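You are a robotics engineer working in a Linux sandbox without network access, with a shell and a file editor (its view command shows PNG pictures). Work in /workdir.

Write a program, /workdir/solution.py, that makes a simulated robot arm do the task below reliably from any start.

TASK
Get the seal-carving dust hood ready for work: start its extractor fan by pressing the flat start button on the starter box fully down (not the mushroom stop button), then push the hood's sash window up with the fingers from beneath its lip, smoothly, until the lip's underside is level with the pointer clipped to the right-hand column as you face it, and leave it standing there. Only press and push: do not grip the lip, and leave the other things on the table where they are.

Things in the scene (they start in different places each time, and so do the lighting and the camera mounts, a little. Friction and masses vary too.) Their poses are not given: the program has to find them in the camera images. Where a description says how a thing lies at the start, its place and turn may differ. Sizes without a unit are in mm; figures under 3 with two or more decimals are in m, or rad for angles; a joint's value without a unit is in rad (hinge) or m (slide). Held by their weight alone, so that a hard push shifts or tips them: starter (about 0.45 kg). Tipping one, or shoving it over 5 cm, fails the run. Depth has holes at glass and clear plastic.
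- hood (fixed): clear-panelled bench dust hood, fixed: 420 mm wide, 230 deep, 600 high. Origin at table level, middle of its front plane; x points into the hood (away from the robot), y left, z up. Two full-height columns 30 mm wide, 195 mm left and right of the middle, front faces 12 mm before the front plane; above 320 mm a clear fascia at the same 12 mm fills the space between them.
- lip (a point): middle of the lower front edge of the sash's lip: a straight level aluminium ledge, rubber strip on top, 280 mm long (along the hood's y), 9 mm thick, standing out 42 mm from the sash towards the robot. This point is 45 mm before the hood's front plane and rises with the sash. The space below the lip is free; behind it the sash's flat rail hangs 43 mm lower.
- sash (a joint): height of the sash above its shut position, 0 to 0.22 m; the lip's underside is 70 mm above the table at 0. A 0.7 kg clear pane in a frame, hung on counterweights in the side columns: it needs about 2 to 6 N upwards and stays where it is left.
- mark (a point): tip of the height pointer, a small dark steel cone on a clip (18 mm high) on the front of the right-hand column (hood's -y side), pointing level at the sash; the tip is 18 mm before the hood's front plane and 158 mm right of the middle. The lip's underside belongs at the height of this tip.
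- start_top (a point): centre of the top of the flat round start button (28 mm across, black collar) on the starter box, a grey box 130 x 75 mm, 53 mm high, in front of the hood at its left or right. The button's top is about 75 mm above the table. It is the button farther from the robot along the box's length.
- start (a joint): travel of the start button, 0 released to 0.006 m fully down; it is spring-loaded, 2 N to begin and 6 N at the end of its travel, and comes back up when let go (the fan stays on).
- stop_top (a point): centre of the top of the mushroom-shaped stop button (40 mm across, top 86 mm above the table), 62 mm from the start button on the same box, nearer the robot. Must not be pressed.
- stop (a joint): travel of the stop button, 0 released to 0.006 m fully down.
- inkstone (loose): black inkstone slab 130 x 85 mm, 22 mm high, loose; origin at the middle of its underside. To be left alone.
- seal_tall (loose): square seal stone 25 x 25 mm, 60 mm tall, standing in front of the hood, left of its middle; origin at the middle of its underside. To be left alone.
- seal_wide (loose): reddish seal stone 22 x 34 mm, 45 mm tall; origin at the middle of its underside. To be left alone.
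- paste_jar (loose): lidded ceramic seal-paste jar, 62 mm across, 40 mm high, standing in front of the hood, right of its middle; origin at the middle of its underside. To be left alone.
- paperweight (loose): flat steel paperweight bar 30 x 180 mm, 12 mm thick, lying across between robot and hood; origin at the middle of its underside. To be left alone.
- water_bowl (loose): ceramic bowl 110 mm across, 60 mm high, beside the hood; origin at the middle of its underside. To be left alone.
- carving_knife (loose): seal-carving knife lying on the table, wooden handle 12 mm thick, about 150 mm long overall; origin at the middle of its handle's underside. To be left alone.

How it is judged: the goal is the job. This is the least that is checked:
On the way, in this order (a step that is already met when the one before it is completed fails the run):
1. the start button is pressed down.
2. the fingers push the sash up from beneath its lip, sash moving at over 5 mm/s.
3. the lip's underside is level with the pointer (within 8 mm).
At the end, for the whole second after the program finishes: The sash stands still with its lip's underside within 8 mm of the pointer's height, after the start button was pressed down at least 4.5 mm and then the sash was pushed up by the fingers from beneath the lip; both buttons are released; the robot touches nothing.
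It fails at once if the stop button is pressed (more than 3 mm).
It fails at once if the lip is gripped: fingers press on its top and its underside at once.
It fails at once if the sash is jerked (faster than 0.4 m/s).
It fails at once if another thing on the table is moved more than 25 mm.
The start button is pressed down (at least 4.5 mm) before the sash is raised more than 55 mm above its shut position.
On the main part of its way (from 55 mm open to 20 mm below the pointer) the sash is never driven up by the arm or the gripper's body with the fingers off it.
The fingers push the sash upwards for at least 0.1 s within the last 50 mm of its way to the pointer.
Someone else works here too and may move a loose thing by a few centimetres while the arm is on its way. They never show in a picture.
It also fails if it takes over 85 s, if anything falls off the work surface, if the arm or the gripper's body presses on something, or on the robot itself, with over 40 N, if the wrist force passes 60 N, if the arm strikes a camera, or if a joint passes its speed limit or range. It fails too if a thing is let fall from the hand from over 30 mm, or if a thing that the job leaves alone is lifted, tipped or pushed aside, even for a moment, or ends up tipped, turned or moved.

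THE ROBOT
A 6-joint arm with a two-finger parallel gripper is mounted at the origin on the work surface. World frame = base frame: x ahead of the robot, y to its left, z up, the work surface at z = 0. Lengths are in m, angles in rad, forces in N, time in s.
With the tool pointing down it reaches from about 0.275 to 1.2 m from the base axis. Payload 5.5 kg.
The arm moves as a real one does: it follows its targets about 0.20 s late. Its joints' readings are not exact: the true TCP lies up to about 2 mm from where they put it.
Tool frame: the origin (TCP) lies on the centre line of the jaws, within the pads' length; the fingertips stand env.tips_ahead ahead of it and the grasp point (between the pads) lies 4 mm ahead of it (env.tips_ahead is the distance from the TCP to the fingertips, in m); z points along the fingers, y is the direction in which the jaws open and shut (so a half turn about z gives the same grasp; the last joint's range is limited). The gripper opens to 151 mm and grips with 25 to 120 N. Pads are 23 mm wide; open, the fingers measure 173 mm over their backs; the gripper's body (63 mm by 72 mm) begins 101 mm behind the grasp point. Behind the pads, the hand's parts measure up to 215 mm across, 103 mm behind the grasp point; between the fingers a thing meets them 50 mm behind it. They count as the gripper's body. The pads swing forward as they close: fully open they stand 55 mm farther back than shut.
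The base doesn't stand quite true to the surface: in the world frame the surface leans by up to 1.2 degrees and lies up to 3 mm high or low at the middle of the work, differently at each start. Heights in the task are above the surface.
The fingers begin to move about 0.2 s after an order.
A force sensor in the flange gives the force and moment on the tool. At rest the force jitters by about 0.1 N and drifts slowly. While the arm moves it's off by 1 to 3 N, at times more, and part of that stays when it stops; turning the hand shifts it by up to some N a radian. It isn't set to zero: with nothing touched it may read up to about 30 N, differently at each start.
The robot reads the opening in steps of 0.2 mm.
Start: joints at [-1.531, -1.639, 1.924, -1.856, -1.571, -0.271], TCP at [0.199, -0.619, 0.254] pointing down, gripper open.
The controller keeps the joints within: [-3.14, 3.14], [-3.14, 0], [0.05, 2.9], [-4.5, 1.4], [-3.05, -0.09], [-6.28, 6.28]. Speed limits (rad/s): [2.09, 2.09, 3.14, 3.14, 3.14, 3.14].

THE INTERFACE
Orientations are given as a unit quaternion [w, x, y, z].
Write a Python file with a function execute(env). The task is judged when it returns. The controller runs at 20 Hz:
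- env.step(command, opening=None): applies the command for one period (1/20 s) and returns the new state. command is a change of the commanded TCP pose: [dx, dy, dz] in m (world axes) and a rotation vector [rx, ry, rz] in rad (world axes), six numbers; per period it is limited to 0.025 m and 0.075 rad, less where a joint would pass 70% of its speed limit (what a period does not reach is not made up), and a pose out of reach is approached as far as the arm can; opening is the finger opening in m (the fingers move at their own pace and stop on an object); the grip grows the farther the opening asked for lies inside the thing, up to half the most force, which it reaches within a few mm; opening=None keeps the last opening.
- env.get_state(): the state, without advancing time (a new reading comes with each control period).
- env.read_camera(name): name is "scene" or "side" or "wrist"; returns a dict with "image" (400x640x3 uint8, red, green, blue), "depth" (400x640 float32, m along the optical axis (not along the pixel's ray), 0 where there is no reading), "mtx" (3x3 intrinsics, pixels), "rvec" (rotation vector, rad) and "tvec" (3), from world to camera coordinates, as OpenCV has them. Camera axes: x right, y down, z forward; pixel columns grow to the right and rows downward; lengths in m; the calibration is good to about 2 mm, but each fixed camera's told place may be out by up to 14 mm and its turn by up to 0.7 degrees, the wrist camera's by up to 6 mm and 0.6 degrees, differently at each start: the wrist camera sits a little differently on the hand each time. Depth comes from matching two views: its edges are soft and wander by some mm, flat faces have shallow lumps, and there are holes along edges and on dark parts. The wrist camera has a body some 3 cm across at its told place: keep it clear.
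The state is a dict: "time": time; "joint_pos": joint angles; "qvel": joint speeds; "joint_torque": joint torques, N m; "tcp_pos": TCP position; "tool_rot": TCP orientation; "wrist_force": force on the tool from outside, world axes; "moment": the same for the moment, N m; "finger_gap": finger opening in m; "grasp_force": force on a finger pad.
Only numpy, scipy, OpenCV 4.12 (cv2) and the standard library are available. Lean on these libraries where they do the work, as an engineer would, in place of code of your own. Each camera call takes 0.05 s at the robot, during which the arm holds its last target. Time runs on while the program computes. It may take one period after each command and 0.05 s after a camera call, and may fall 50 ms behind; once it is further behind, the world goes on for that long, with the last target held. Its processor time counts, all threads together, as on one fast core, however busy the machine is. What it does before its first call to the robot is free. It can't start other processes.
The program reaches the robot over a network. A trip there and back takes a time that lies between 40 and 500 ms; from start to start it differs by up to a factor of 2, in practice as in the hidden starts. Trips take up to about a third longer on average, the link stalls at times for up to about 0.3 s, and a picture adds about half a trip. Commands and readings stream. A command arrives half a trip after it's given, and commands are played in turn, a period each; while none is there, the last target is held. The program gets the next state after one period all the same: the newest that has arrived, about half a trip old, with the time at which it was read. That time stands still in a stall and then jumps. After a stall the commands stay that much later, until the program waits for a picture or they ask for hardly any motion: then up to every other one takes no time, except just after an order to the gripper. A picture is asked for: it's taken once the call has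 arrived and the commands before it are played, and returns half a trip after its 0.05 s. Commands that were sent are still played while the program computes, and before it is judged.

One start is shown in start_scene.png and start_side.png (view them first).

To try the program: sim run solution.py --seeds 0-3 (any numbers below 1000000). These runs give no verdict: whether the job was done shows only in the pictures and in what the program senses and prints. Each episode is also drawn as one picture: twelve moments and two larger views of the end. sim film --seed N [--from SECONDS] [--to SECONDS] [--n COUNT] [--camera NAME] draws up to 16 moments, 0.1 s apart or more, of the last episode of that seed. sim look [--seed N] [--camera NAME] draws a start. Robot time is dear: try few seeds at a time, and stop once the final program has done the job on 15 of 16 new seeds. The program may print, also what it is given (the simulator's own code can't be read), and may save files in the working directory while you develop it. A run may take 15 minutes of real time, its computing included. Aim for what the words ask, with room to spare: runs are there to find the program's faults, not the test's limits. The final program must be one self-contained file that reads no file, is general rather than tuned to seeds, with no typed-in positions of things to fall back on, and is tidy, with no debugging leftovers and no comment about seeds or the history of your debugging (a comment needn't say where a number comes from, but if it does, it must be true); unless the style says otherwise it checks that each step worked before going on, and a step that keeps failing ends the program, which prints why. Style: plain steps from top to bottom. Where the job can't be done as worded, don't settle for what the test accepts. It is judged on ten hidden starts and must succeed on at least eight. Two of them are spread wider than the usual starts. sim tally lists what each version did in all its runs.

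View /workdir/start_scene.png

View /workdir/start_side.png

```bash
cd /workdir; ls -la; sim --help; sim run --help; sim look --help; sim film --help; nproc; python3 -c "import numpy,scipy,cv2;print(numpy.__version__,scipy.__version__,cv2.__version__)"; python3 -c "import matplotlib"
```

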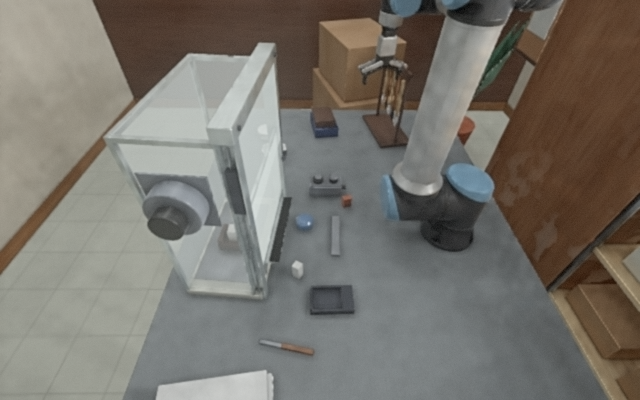

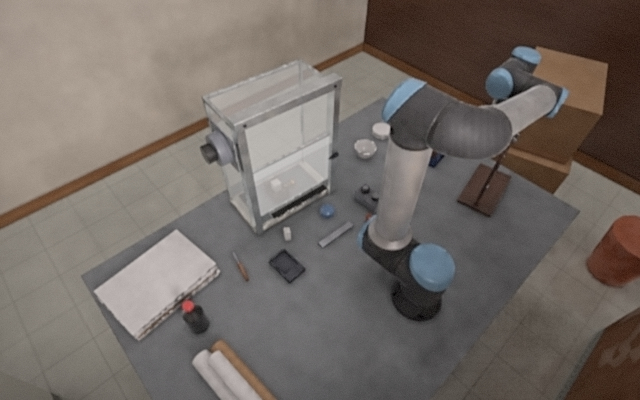

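```text
total 652
drwxr-xr-x  3 agent agent   4096 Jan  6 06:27 .
drwxr-xr-x 23 root  root    4096 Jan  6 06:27 ..
drwxr-xr-x  2 agent agent   4096 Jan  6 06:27 pics
-rw-r--r--  1 agent agent 315286 Jan  1  1970 start_scene.png
-rw-r--r--  1 agent agent 338014 Jan  1  1970 start_side.png
usage: sim [-h] {run,look,film,tally} ...

positional arguments:
  {run,look,film,tally}

options:
  -h, --help            show this help message and exit
usage: sim run [-h] [--seeds SEEDS] [--film] program

positional arguments:
  program

options:
  -h, --help     show this help message and exit
  --seeds SEEDS
  --film
usage: sim look [-h] [--seed SEED] [--camera CAMERA]

options:
  -h, --help       show this help message and exit
  --seed SEED
  --camera CAMERA
usage: sim film [-h] [--seed SEED] [--from START] [--to STOP] [--n N]
                [--camera CAMERA]

options:
  -h, --help       show this help message and exit
  --seed SEED
  --from START
  --to STOP
  --n N
  --camera CAMERA
4
2.3.5 1.16.1 4.12.0
Traceback (most recent call last):
  File "<string>", line 1, in <module>
    import matplotlib
ModuleNotFoundError: No module named 'matplotlib'
```

```bash
cd /workdir; for s in 1 2 3 4 5 6; do sim look --seed $s; done; sim look --seed 1 --camera wrist; ls pics
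```

```text
picture: /workdir/pics/look_1.png
picture: /workdir/pics/look_2.png
picture: /workdir/pics/look_3.png
picture: /workdir/pics/look_4.png
picture: /workdir/pics/look_5.png
picture: /workdir/pics/look_6.png
picture: /workdir/pics/look_7.png
look_1.png
look_2.png
look_3.png
look_4.png
look_5.png
look_6.png
look_7.png
```

```bash
cd /workdir; python3 -c "
import cv2,numpy as np
I=[cv2.imread(f'pics/look_{i}.png') for i in range(1,8)]
print([i.shape for i in I])
cv2.imwrite('m.png',np.vstack([np.hstack(I[0:2]),np.hstack(I[2:4]),np.hstack(I[4:6])]))"
```

View /workdir/m.png

View /workdir/pics/look_7.png

```text
[(400, 640, 3), (400, 640, 3), (400, 640, 3), (400, 640, 3), (400, 640, 3), (400, 640, 3), (400, 640, 3)]
```

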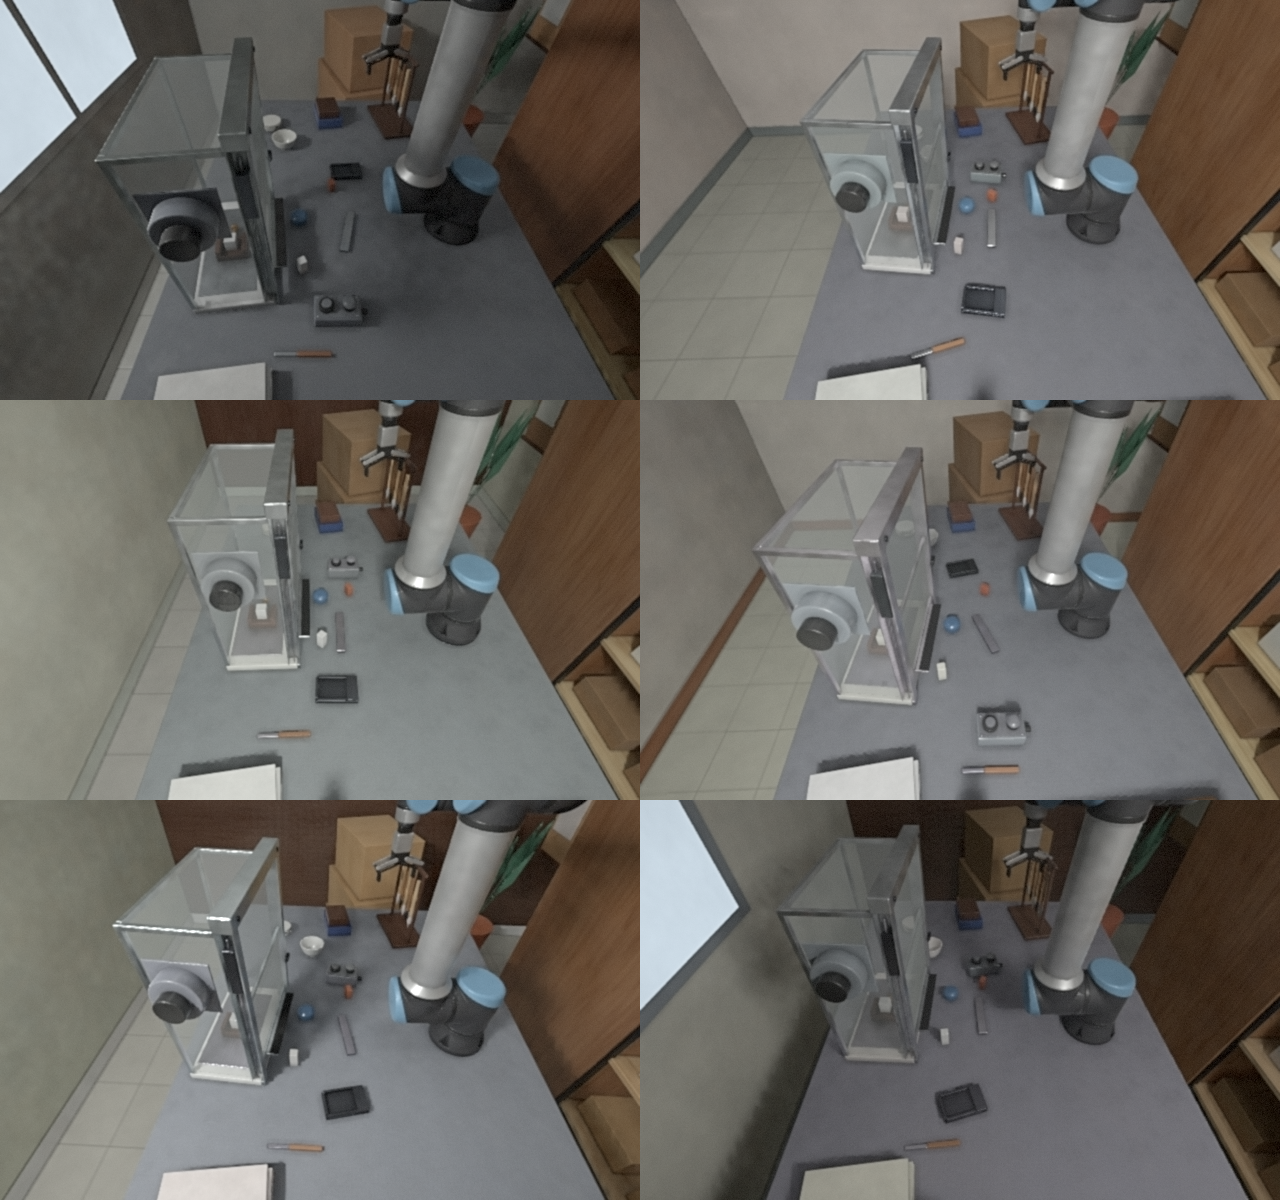

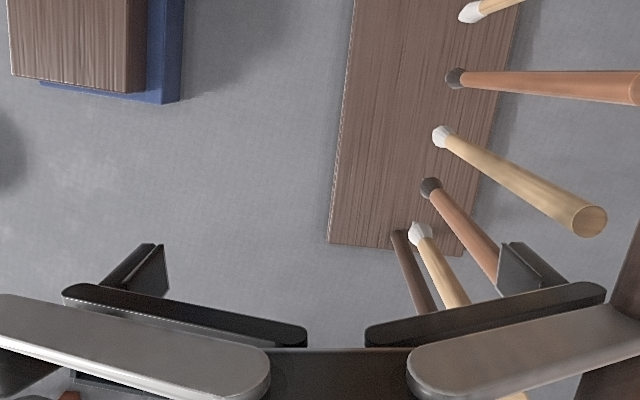

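```bash
cd /workdir; mkdir -p d; cat > probe.py <<'E'
import numpy as np, pickle, time
from scipy.spatial.transform import Rotation as R
def execute(env):
    print([a for a in dir(env) if not a.startswith('_')], env.tips_ahead)
    s=env.get_state(); print(s)
    D={}
    for n in ['scene','side','wrist']:
        D[n]=env.read_camera(n); print(n,D[n]['mtx'],D[n]['rvec'],D[n]['tvec'], env.get_state()['time'])
    D['s']=env.get_state()
    for i in range(20): s=env.step([0,0,0.008,0,0,0],0.0)
    for i in range(30): s=env.step([0]*6)
    print(s)
    D['wrist2']=env.read_camera('wrist'); D['s2']=env.get_state()
    pickle.dump(D,open('d/p_%d.pkl'%(time.time()*10%1e7),'wb'))
E
sim run probe.py --seeds 1; ls d
```

```text
seed 1: ran (5.95 s, 0.17 s of it while the program computed)
  peaks (forces smoothed over 0.04 s; joint_speed as a share of its limit): {'wrist_N': 1.33, 'joint_speed': 0.09}
  printed:
    ['MotionError', 'get_state', 'read_camera', 'step', 'tips_ahead'] 0.022
    {'time': 0.0, 'joint_pos': array([-1.53099961, -1.63869878,  1.92420024, -1.85630138, -1.57079948,
           -0.27099906]), 'qvel': array([-2.98536725e-04,  2.48480739e-04, -1.63084962e-03, -7.11176752e-05,
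            2.12690870e-03,  2.11348063e-03]), 'joint_torque': array([ 7.32915245e-01, -4.04779989e+01, -4.71933921e+01, -4.55285689e+00,
            7.61739854e-02,  2.52797890e-02]), 'tcp_pos': array([ 0.19877896, -0.61887672,  0.25401011]), 'tool_rot': array([ 2.38562809e-06,  8.08027345e-01, -5.89144982e-01, -1.24181319e-07]), 'wrist_force': array([  2.32721362, -15.1964522 ,  -6.84652382]), 'moment': array([ 0.04801848, -0.00198345,  0.03779647]), 'grasp_force': 0.0, 'finger_gap': 0.150751}
    scene [[316.11243083   0.         321.67431804]
     [  0.         316.11243083 201.60410273]
     [  0.           0.           1.        ]] [-0.02180999  2.90351818 -1.15932346] [0.47102087 0.07659869 1.14386789] 0.4917
    side [[366.3532161    0.         321.26695782]
     [  0.         366.3532161  204.99925343]
     [  0.           0.           1.        ]] [ 1.02597284 -2.55248872  0.9017188 ] [0.35957854 0.34034129 1.38414433] 1.0333
    wrist [[406.20241903   0.         326.72148584]
     [  0.         406.20241903 200.28424784]
     [  0.           0.           1.        ]] [-0.47470697  3.01888597  0.47894332] [0.00557861 0.55686893 0.65928073] 1.575
    {'time': 4.0, 'joint_pos': array([-1.53099993, -1.67654993,  1.67445257, -1.56870665, -1.57079942,
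           -0.27100078]), 'qvel': array([-3.90118192e-04, -6.70809655e-04,  2.57378323e-04,  8.46511157e-04,
           -2.58048391e-05,  8.18258496e-04]), 'joint_torque': array([ 6.89398863e-01, -3.85483278e+01, -4.90183077e+01, -4.47925356e+00,
            6.99673259e-02, -2.46350302e-02]), 'tcp_pos': array([ 0.19877879, -0.61887687,  0.41401186]), 'tool_rot': array([ 3.96871902e-06,  8.08027758e-01, -5.89144415e-01,  1.17194567e-06]), 'wrist_force': array([  2.50964321, -14.52901429,  -7.16582528]), 'moment': array([ 0.03138623, -0.00548252,  0.02070671]), 'grasp_force': 0.0, 'finger_gap': 0.0}
seed 1 drawn, picture: /workdir/pics/film_1_1.png
1 run
p_2170078.pkl
```

```bash
cd /workdir; cat > u.py <<'E'
import numpy as np, cv2, pickle, glob
from scipy.spatial.transform import Rotation as R
np.set_printoptions(precision=4,suppress=True,linewidth=160)
def cloud(c):
    K=c['mtx'];d=c['depth'];v,u=np.mgrid[:400,:640]
    P=np.dstack([(u-K[0,2])/K[0,0]*d,(v-K[1,2])/K[1,1]*d,d])
    Rm=cv2.Rodrigues(np.array(c['rvec'],float))[0]
    W=(P-np.ravel(c['tvec']))@Rm
    W[d<=0]=np.nan
    return W
def col(a,lo,hi):
    im=cv2.applyColorMap(np.clip(np.nan_to_num((a-lo)/(hi-lo))*255,0,255).astype(np.uint8),cv2.COLORMAP_TURBO)
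    im[np.isnan(a)]=0
    return im
def rot(s):
    q=s['tool_rot'];return R.from_quat([q[1],q[2],q[3],q[0]]).as_matrix()
E
python3 -c "
from u import *
D=pickle.load(open(glob.glob('d/p_*')[0],'rb'))
rows=[]
for n in ['scene','side','wrist2']:
    c=D[n];W=cloud(c)
    rows.append(np.hstack([c['image'][...,::-1],col(W[...,2],-0.02,0.2 if n!='wrist2' else .6)]))
    Rm=cv2.Rodrigues(c['rvec'])[0];print(n,-Rm.T@c['tvec'])
cv2.imwrite('m.png',np.vstack(rows))
T=rot(D['s2']);print(T.T@(-Rm.T@c['tvec']-D['s2']['tcp_pos']));print(T.T@Rm.T)
"
```

View /workdir/m.png

```text
scene [0.4825 0.7358 0.8729]
side [-0.1555  0.6866  1.2905]
wrist2 [ 0.2302 -0.6965  0.6146]
[ 0.0835 -0.0062 -0.2006]
[[ 0.0011 -0.9509 -0.3095]
 [ 1.      0.0011 -0.    ]
 [ 0.0004 -0.3095  0.9509]]
```

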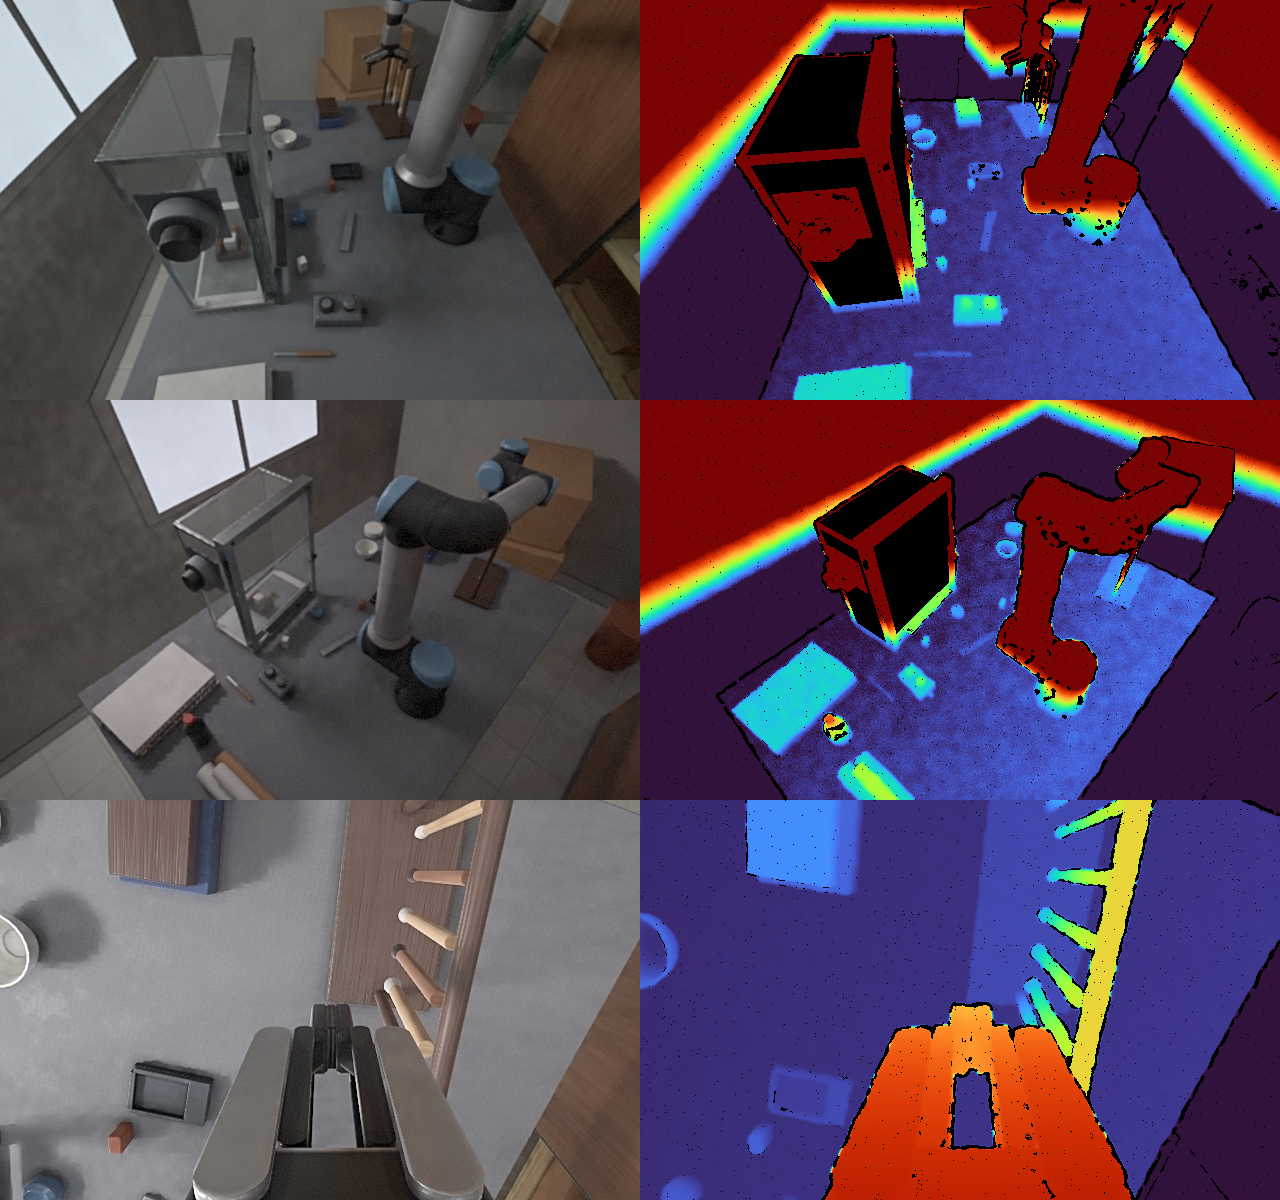

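```bash
cd /workdir; cat >> u.py <<'E'
def ortho(P,val,a,b,ra,rb,res,lo,hi,order=None):
    ok=np.isfinite(P).all(1);P=P[ok];val=val[ok]
    o=np.argsort(val);P=P[o];val=val[o]
    i=((P[:,a]-ra[0])/res).astype(int);j=((rb[1]-P[:,b])/res).astype(int)
    w=int((ra[1]-ra[0])/res);h=int((rb[1]-rb[0])/res)
    k=(i>=0)&(i<w)&(j>=0)&(j<h)
    im=np.full((h,w),np.nan);im[j[k],i[k]]=val[k]
    return col(im,lo,hi)
E
python3 -c "
from u import *
D=pickle.load(open(glob.glob('d/p_*')[0],'rb'))
P=np.vstack([cloud(D[n]).reshape(-1,3) for n in ['scene','side']])
a=cv2.resize(ortho(P,P[:,2],0,1,(-.2,1.0),(-.9,.6),.004,0,.7),None,fx=2,fy=2,interpolation=0)
T=rot(D['s2']);Q=(cloud(D['wrist2']).reshape(-1,3)-D['s2']['tcp_pos'])@T
Q=Q[Q[:,2]<0.04]
b=cv2.resize(ortho(Q,Q[:,0],1,2,(-.06,.06),(-.12,.03),.0008,0,.03),(600,750),interpolation=0)
cv2.imwrite('m.png',np.hstack([a,b]))
for z in np.arange(.03,-.12,-.005):
    q=Q[(abs(Q[:,2]-z)<.0025)&(abs(Q[:,1])<.06)&(Q[:,0]>-.02)]
    if len(q)>5: print('%.3f'%z,len(q),np.percentile(q[:,0],[10,50,95]),np.percentile(q[:,1],[1,99]))
cv2.imwrite('m2.png',cv2.resize(D['wrist2']['image'][180:400,180:500,::-1],None,fx=3.5,fy=3.5,interpolation=2))
"
```

View /workdir/m.png

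View /workdir/m2.png

View /workdir/pics/film_1_1.png

```text
0.030 12 [-0.0075 -0.0002  0.0053] [-0.0495  0.0074]
0.025 18 [-0.0057  0.0058  0.0071] [-0.0185  0.0337]
0.020 25 [-0.0035  0.0081  0.0088] [-0.0209  0.0322]
0.015 58 [0.008  0.009  0.0101] [-0.0187  0.0237]
0.010 104 [0.0086 0.0094 0.0105] [-0.0143  0.0116]
0.005 122 [0.0086 0.0096 0.0104] [-0.0297  0.0173]
-0.000 127 [0.0082 0.0097 0.0105] [-0.0204  0.017 ]
-0.005 151 [0.0058 0.0096 0.0107] [-0.0394  0.0251]
-0.010 184 [0.0062 0.0096 0.0107] [-0.0353  0.0254]
-0.015 497 [-0.0104  0.0028  0.0105] [-0.022   0.0221]
-0.020 797 [-0.0096  0.0044  0.011 ] [-0.0198  0.0121]
-0.025 537 [-0.0069  0.0024  0.012 ] [-0.0208  0.0127]
-0.030 364 [-0.0068  0.0098  0.0125] [-0.0302  0.033 ]
-0.035 286 [-0.005   0.0116  0.0167] [-0.0349  0.03  ]
-0.040 387 [-0.0037  0.0118  0.0188] [-0.0394  0.0304]
-0.045 539 [0.0105 0.014  0.0192] [-0.0384  0.0283]
-0.050 665 [0.0063 0.0182 0.0194] [-0.0353  0.0283]
-0.055 750 [0.0112 0.0185 0.0194] [-0.0371  0.0278]
-0.060 828 [0.0105 0.0185 0.0195] [-0.0355  0.028 ]
-0.065 874 [0.008  0.0184 0.0195] [-0.0357  0.0282]
-0.070 997 [0.011  0.0186 0.0195] [-0.0359  0.0288]
-0.075 1122 [0.0108 0.0184 0.0194] [-0.0357  0.0281]
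-0.080 1110 [0.0112 0.0185 0.0194] [-0.0358  0.0295]
-0.085 1253 [0.0113 0.0187 0.0196] [-0.0359  0.0301]
-0.090 1438 [0.0112 0.0188 0.0196] [-0.0353  0.0288]
-0.095 1634 [0.0113 0.0188 0.0197] [-0.0363  0.0289]
-0.100 1783 [0.0114 0.0187 0.0197] [-0.0359  0.0282]
-0.105 2052 [0.0111 0.0187 0.0197] [-0.0361  0.0281]
-0.110 1707 [0.0139 0.0191 0.0198] [-0.036   0.0287]
-0.115 3019 [0.0148 0.0185 0.0197] [-0.0352  0.028 ]
```

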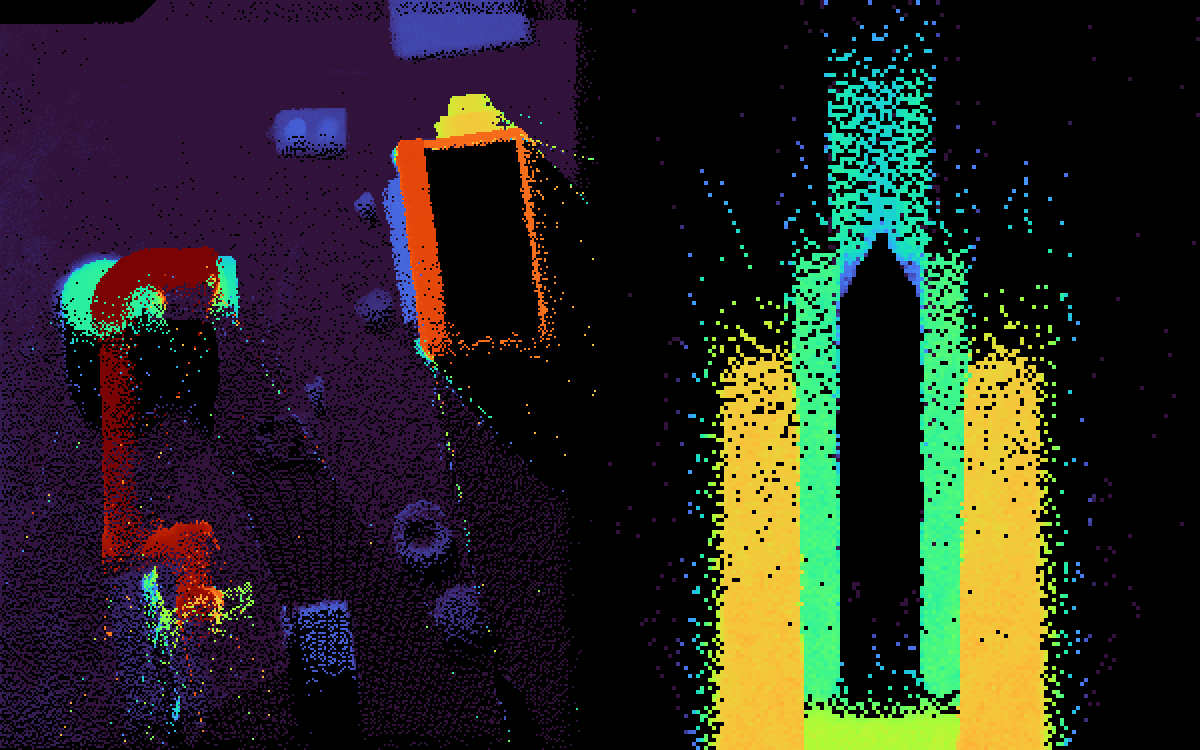

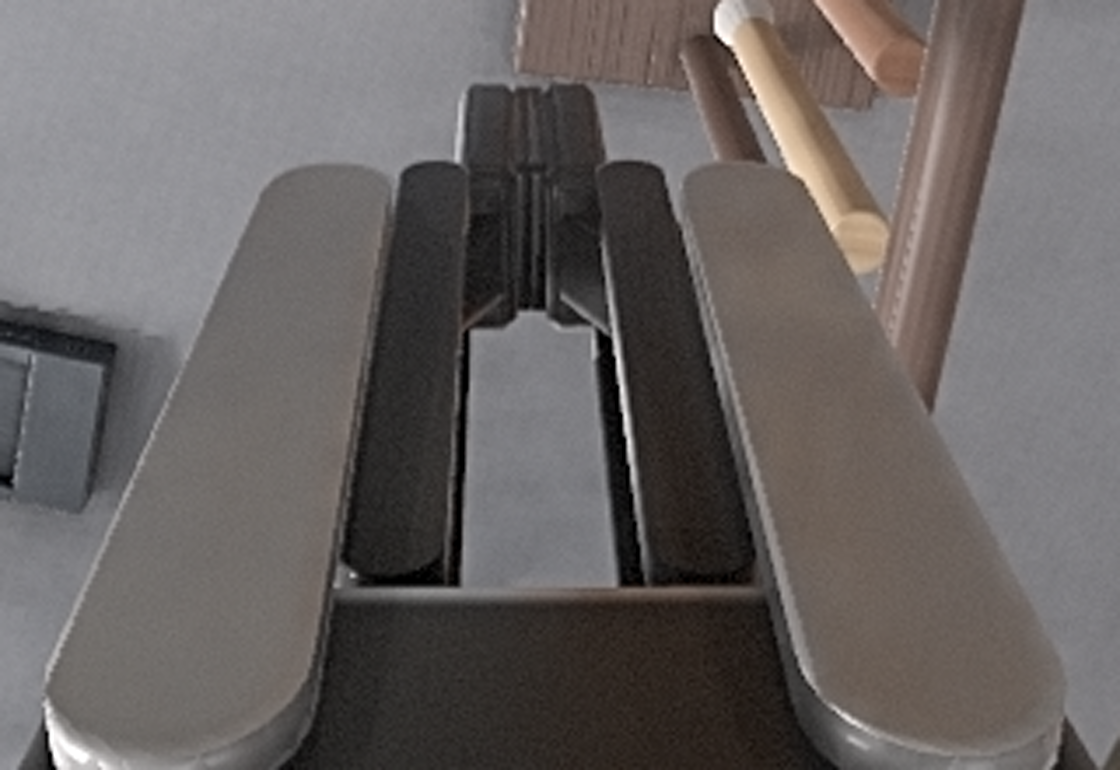

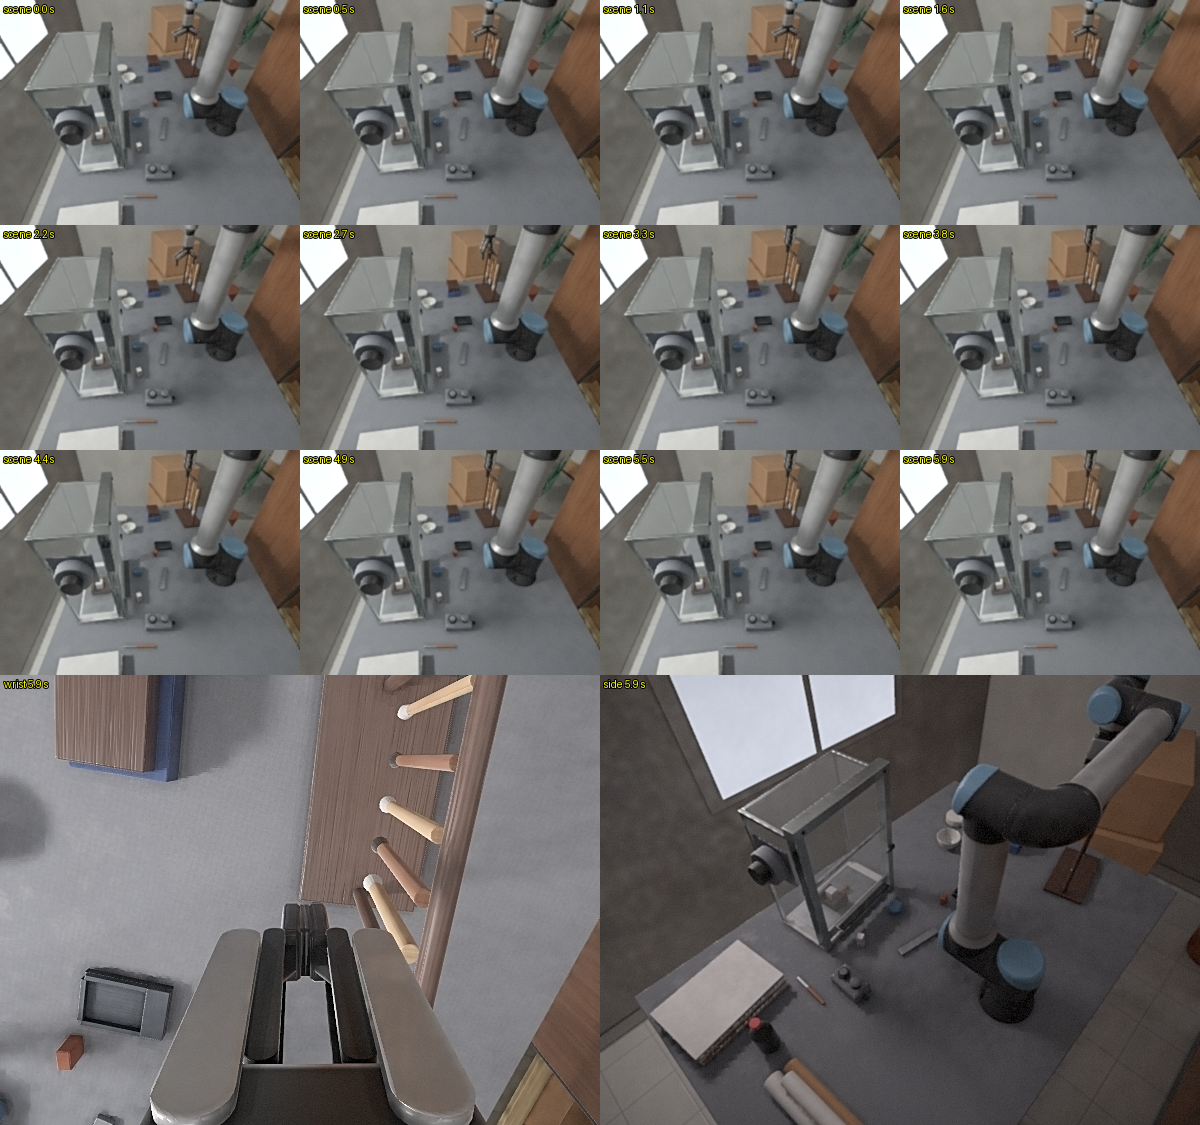

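```bash
cd /workdir; cat > kin.py <<'E'
from u import *
from scipy.optimize import least_squares
DH=[(0.1807,0,np.pi/2),(0,-0.6127,0),(0,-0.57155,0),(0.17415,0,np.pi/2),(0.11985,0,-np.pi/2),(0.11655,0,0)]
Q0=np.array([-1.531,-1.6387,1.9242,-1.8563,-1.5708,-0.271])
def frames(q):
    T=np.diag([-1.,-1,1,1]);F=[T]
    for (d,a,al),t in zip(DH,q):
        c,s,ca,sa=np.cos(t),np.sin(t),np.cos(al),np.sin(al)
        T=T@np.array([[c,-s*ca,s*sa,a*c],[s,c*ca,-c*sa,a*s],[0,sa,ca,d],[0,0,0,1]]);F.append(T)
    return F
F=frames(Q0)[-1]
T0=np.eye(4);T0[:3,:3]=R.from_quat([.808027,-.589145,0,0]).as_matrix();T0[:3,3]=[.19878,-.61888,.25401]
TOOL=np.linalg.inv(F)@T0
def fk(q): return frames(q)[-1]@TOOL
def ik(p,Rm,q0):
    f=lambda q:np.r_[fk(q)[:3,3]-p,.3*R.from_matrix(fk(q)[:3,:3]@Rm.T).as_rotvec()]
    r=least_squares(f,q0);return r.x,r.cost
def tool(phi,psi):
    return (R.from_euler('z',psi)*R.from_euler('y',phi-np.pi/2)).as_matrix()@np.diag([1.,-1,-1])
def caps(q):
    F=frames(q);o=[f[:3,3] for f in F];n=F[1][:3,2];T=fk(q);z=T[:3,2];p=T[:3,3]
    A=[(np.zeros(3),o[1]+[0,0,.03],.085),(o[1]+.046*n,o[1]+.2*n,.085),(o[1]+.176*n,o[2]+.176*n,.06)]
    a5=F[4][:3,2]
    B=[(o[3]-.0*n,o[3]+.17*n,.055),(o[4]-.03*a5,o[5]+.01*a5,.048),(o[5]-.02*z,p-.1*z,.048)]
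    fa=(o[2]+.039*n,o[3]+.039*n,.045)
    return A,B,fa
def dist(a,b):
    t=np.linspace(0,1,30)[:,None];P=a[0]+t*(a[1]-a[0]);Q=b[0]+t*(b[1]-b[0])
    return np.linalg.norm(P[:,None]-Q,axis=2).min()-a[2]-b[2]
def clear(q):
    A,B,fa=caps(q)
    return min(min(dist(a,b) for a in A for b in B),dist(fa,A[0]),dist(fa,B[2])), min(min(b[0][2],b[1][2])-b[2] for b in B[:2])
if __name__=='__main__':
    print(TOOL)
    for x in (.55,.6,.66):
      for al in (25,30,35,40,45):
        row=''
        for psi in (-50,-40,-30,-15,0,15,30,40,50):
            ps=np.radians(psi);phi=np.arctan(np.tan(np.radians(al))*np.cos(ps))
            q,c=ik(np.array([x,0,.06]),tool(phi,ps),np.array([-.5,-1.6,2.6,-2.9,-1.57-ps*-1-.0 if 0 else -1.57+ps*.8,-.3+0]))
            cl=clear(q)
            row+=' | %d: %.2f %.1f %4d %3d'%(psi,q[2],q[4],cl[0]*1e3,cl[1]*1e3)+('!' if c>1e-8 else '')
        print(x,al,row)
E
python3 kin.py
```

```text
[[ 0.      1.     -0.      0.    ]
 [-1.      0.      0.      0.0004]
 [ 0.      0.      1.      0.2605]
 [ 0.      0.      0.      1.    ]]
0.55 25  | -50: 2.58 -2.6   15   1 | -40: 2.68 -2.4   18   8 | -30: 3.50 -2.1   19  17 | -15: 3.62 -0.4   19 165 | 0: 3.22 -0.7 -102  57 | 15: 3.12 -0.4 -120 136 | 30: 2.89 -0.4    3 149 | 40: 2.74 -0.5   74 132 | 50: 2.59 -0.5   75 112
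0.55 30  | -50: 2.61 -2.6   29  32 | -40: 2.71 -2.3   34  40 | -30: 2.80 -2.0   39  50 | -15: 3.34 -1.4  -23  65 | 0: 3.06 -0.8 -103  90 | 15: 3.05 -0.5  -95 151 | 30: 2.88 -0.5    6 178 | 40: 2.74 -0.5   75 159 | 50: 2.60 -0.5   75 136
0.55 35  | -50: 2.63 -2.5   41  63 | -40: 2.72 -2.3   48  73 | -30: 2.81 -2.0   50  84 | -15: 2.94 -1.4  -17  99 | 0: 3.02 -0.9  -71 123 | 15: 3.00 -0.6  -66 169 | 30: 2.86 -0.5   14 206 | 40: 2.74 -0.5   75 186 | 50: 2.61 -0.6   75 160
0.55 40  | -50: 2.65 -2.5   51  94 | -40: 2.73 -2.2   60 105 | -30: 2.81 -1.9   47 117 | -15: 2.91 -1.5  -11 133 | 0: 2.96 -1.0  -46 155 | 15: 2.94 -0.8  -35 190 | 30: 2.84 -0.6   27 228 | 40: 2.74 -0.6   76 213 | 50: 2.61 -0.6   76 185
0.55 45  | -50: 2.65 -2.4   57 125 | -40: 2.73 -2.1   70 138 | -30: 2.80 -1.9   51 150 | -15: 2.87 -1.5    7 166 | 0: 2.90 -1.1  -14 186 | 15: 2.88 -0.9   -1 213 | 30: 2.80 -0.7   46 243 | 40: 2.72 -0.7   76 239 | 50: 2.61 -0.7   76 211
0.6 25  | -50: 2.50 -2.6   21  -2 | -40: 2.60 -2.4   27   7 | -30: 2.70 -2.1   35  17 | -15: 2.83 -1.5    7  30 | 0: 3.37 -0.9  -31  44 | 15: 3.35 -0.5  -20  80 | 30: 2.85 -0.4   17 150 | 40: 2.70 -0.4   74 134 | 50: 2.54 -0.4   74 113
0.6 30  | -50: 2.53 -2.6   34  28 | -40: 2.63 -2.3   41  39 | -30: 2.72 -2.0   46  50 | -15: 2.84 -1.5   32  65 | 0: 2.91 -1.0   -1  80 | 15: 2.92 -0.6  -17 112 | 30: 2.83 -0.5   27 167 | 40: 2.70 -0.4   74 161 | 50: 2.55 -0.5   74 137
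0.6 35  | -50: 2.55 -2.5   45  59 | -40: 2.64 -2.3   53  72 | -30: 2.73 -2.0   55  84 | -15: 2.83 -1.5   41  99 | 0: 2.89 -1.1    3 115 | 15: 2.89 -0.7   -3 142 | 30: 2.80 -0.5   41 185 | 40: 2.70 -0.5   75 188 | 50: 2.56 -0.5   75 161
0.6 40  | -50: 2.56 -2.5   53  91 | -40: 2.65 -2.2   63 105 | -30: 2.72 -1.9   65 117 | -15: 2.81 -1.5   48 133 | 0: 2.85 -1.1   19 149 | 15: 2.84 -0.8   19 172 | 30: 2.77 -0.6   59 205 | 40: 2.68 -0.6   75 214 | 50: 2.56 -0.6   75 186
0.6 45  | -50: 2.57 -2.4   58 123 | -40: 2.64 -2.1   71 137 | -30: 2.71 -1.9   74 150 | -15: 2.77 -1.5   64 166 | 0: 2.80 -1.2   44 181 | 15: 2.79 -0.9   48 200 | 30: 2.73 -0.7   77 226 | 40: 2.66 -0.7   76 240 | 50: 2.56 -0.6   76 212
0.66 25  | -50: 2.41 -2.6   28  -4 | -40: 2.51 -2.3   36   6 | -30: 2.60 -2.1   42  17 | -15: 2.71 -1.6   41  30 | 0: 2.78 -1.1   32  40 | 15: 2.78 -0.6   35  57 | 30: 2.73 -0.4   67 104 | 40: 2.64 -0.3   74 137 | 50: 2.48 -0.4   74 114
0.66 30  | -50: 2.43 -2.5   39  26 | -40: 2.53 -2.3   47  38 | -30: 2.61 -2.0   51  50 | -15: 2.72 -1.6   44  65 | 0: 2.77 -1.1   38  76 | 15: 2.77 -0.7   46  93 | 30: 2.72 -0.5   70 132 | 40: 2.63 -0.4   74 164 | 50: 2.49 -0.4   74 138
0.66 35  | -50: 2.45 -2.5   48  57 | -40: 2.54 -2.2   57  71 | -30: 2.62 -2.0   60  84 | -15: 2.71 -1.6   52  99 | 0: 2.76 -1.2   49 111 | 15: 2.75 -0.8   58 128 | 30: 2.70 -0.6   73 158 | 40: 2.62 -0.5   75 183 | 50: 2.49 -0.5   74 163
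0.66 40  | -50: 2.46 -2.4   55  89 | -40: 2.54 -2.2   66 104 | -30: 2.61 -1.9   69 117 | -15: 2.69 -1.6   62 133 | 0: 2.73 -1.2   61 146 | 15: 2.72 -0.9   67 160 | 30: 2.67 -0.7   76 184 | 40: 2.60 -0.6   75 202 | 50: 2.49 -0.5   75 188
0.66 45  | -50: 2.47 -2.4   59 121 | -40: 2.54 -2.1   72 137 | -30: 2.60 -1.9   76 151 | -15: 2.66 -1.6   72 166 | 0: 2.68 -1.3   71 178 | 15: 2.68 -1.0   75 191 | 30: 2.63 -0.8   77 209 | 40: 2.57 -0.7   76 222 | 50: 2.48 -0.6   75 214
```

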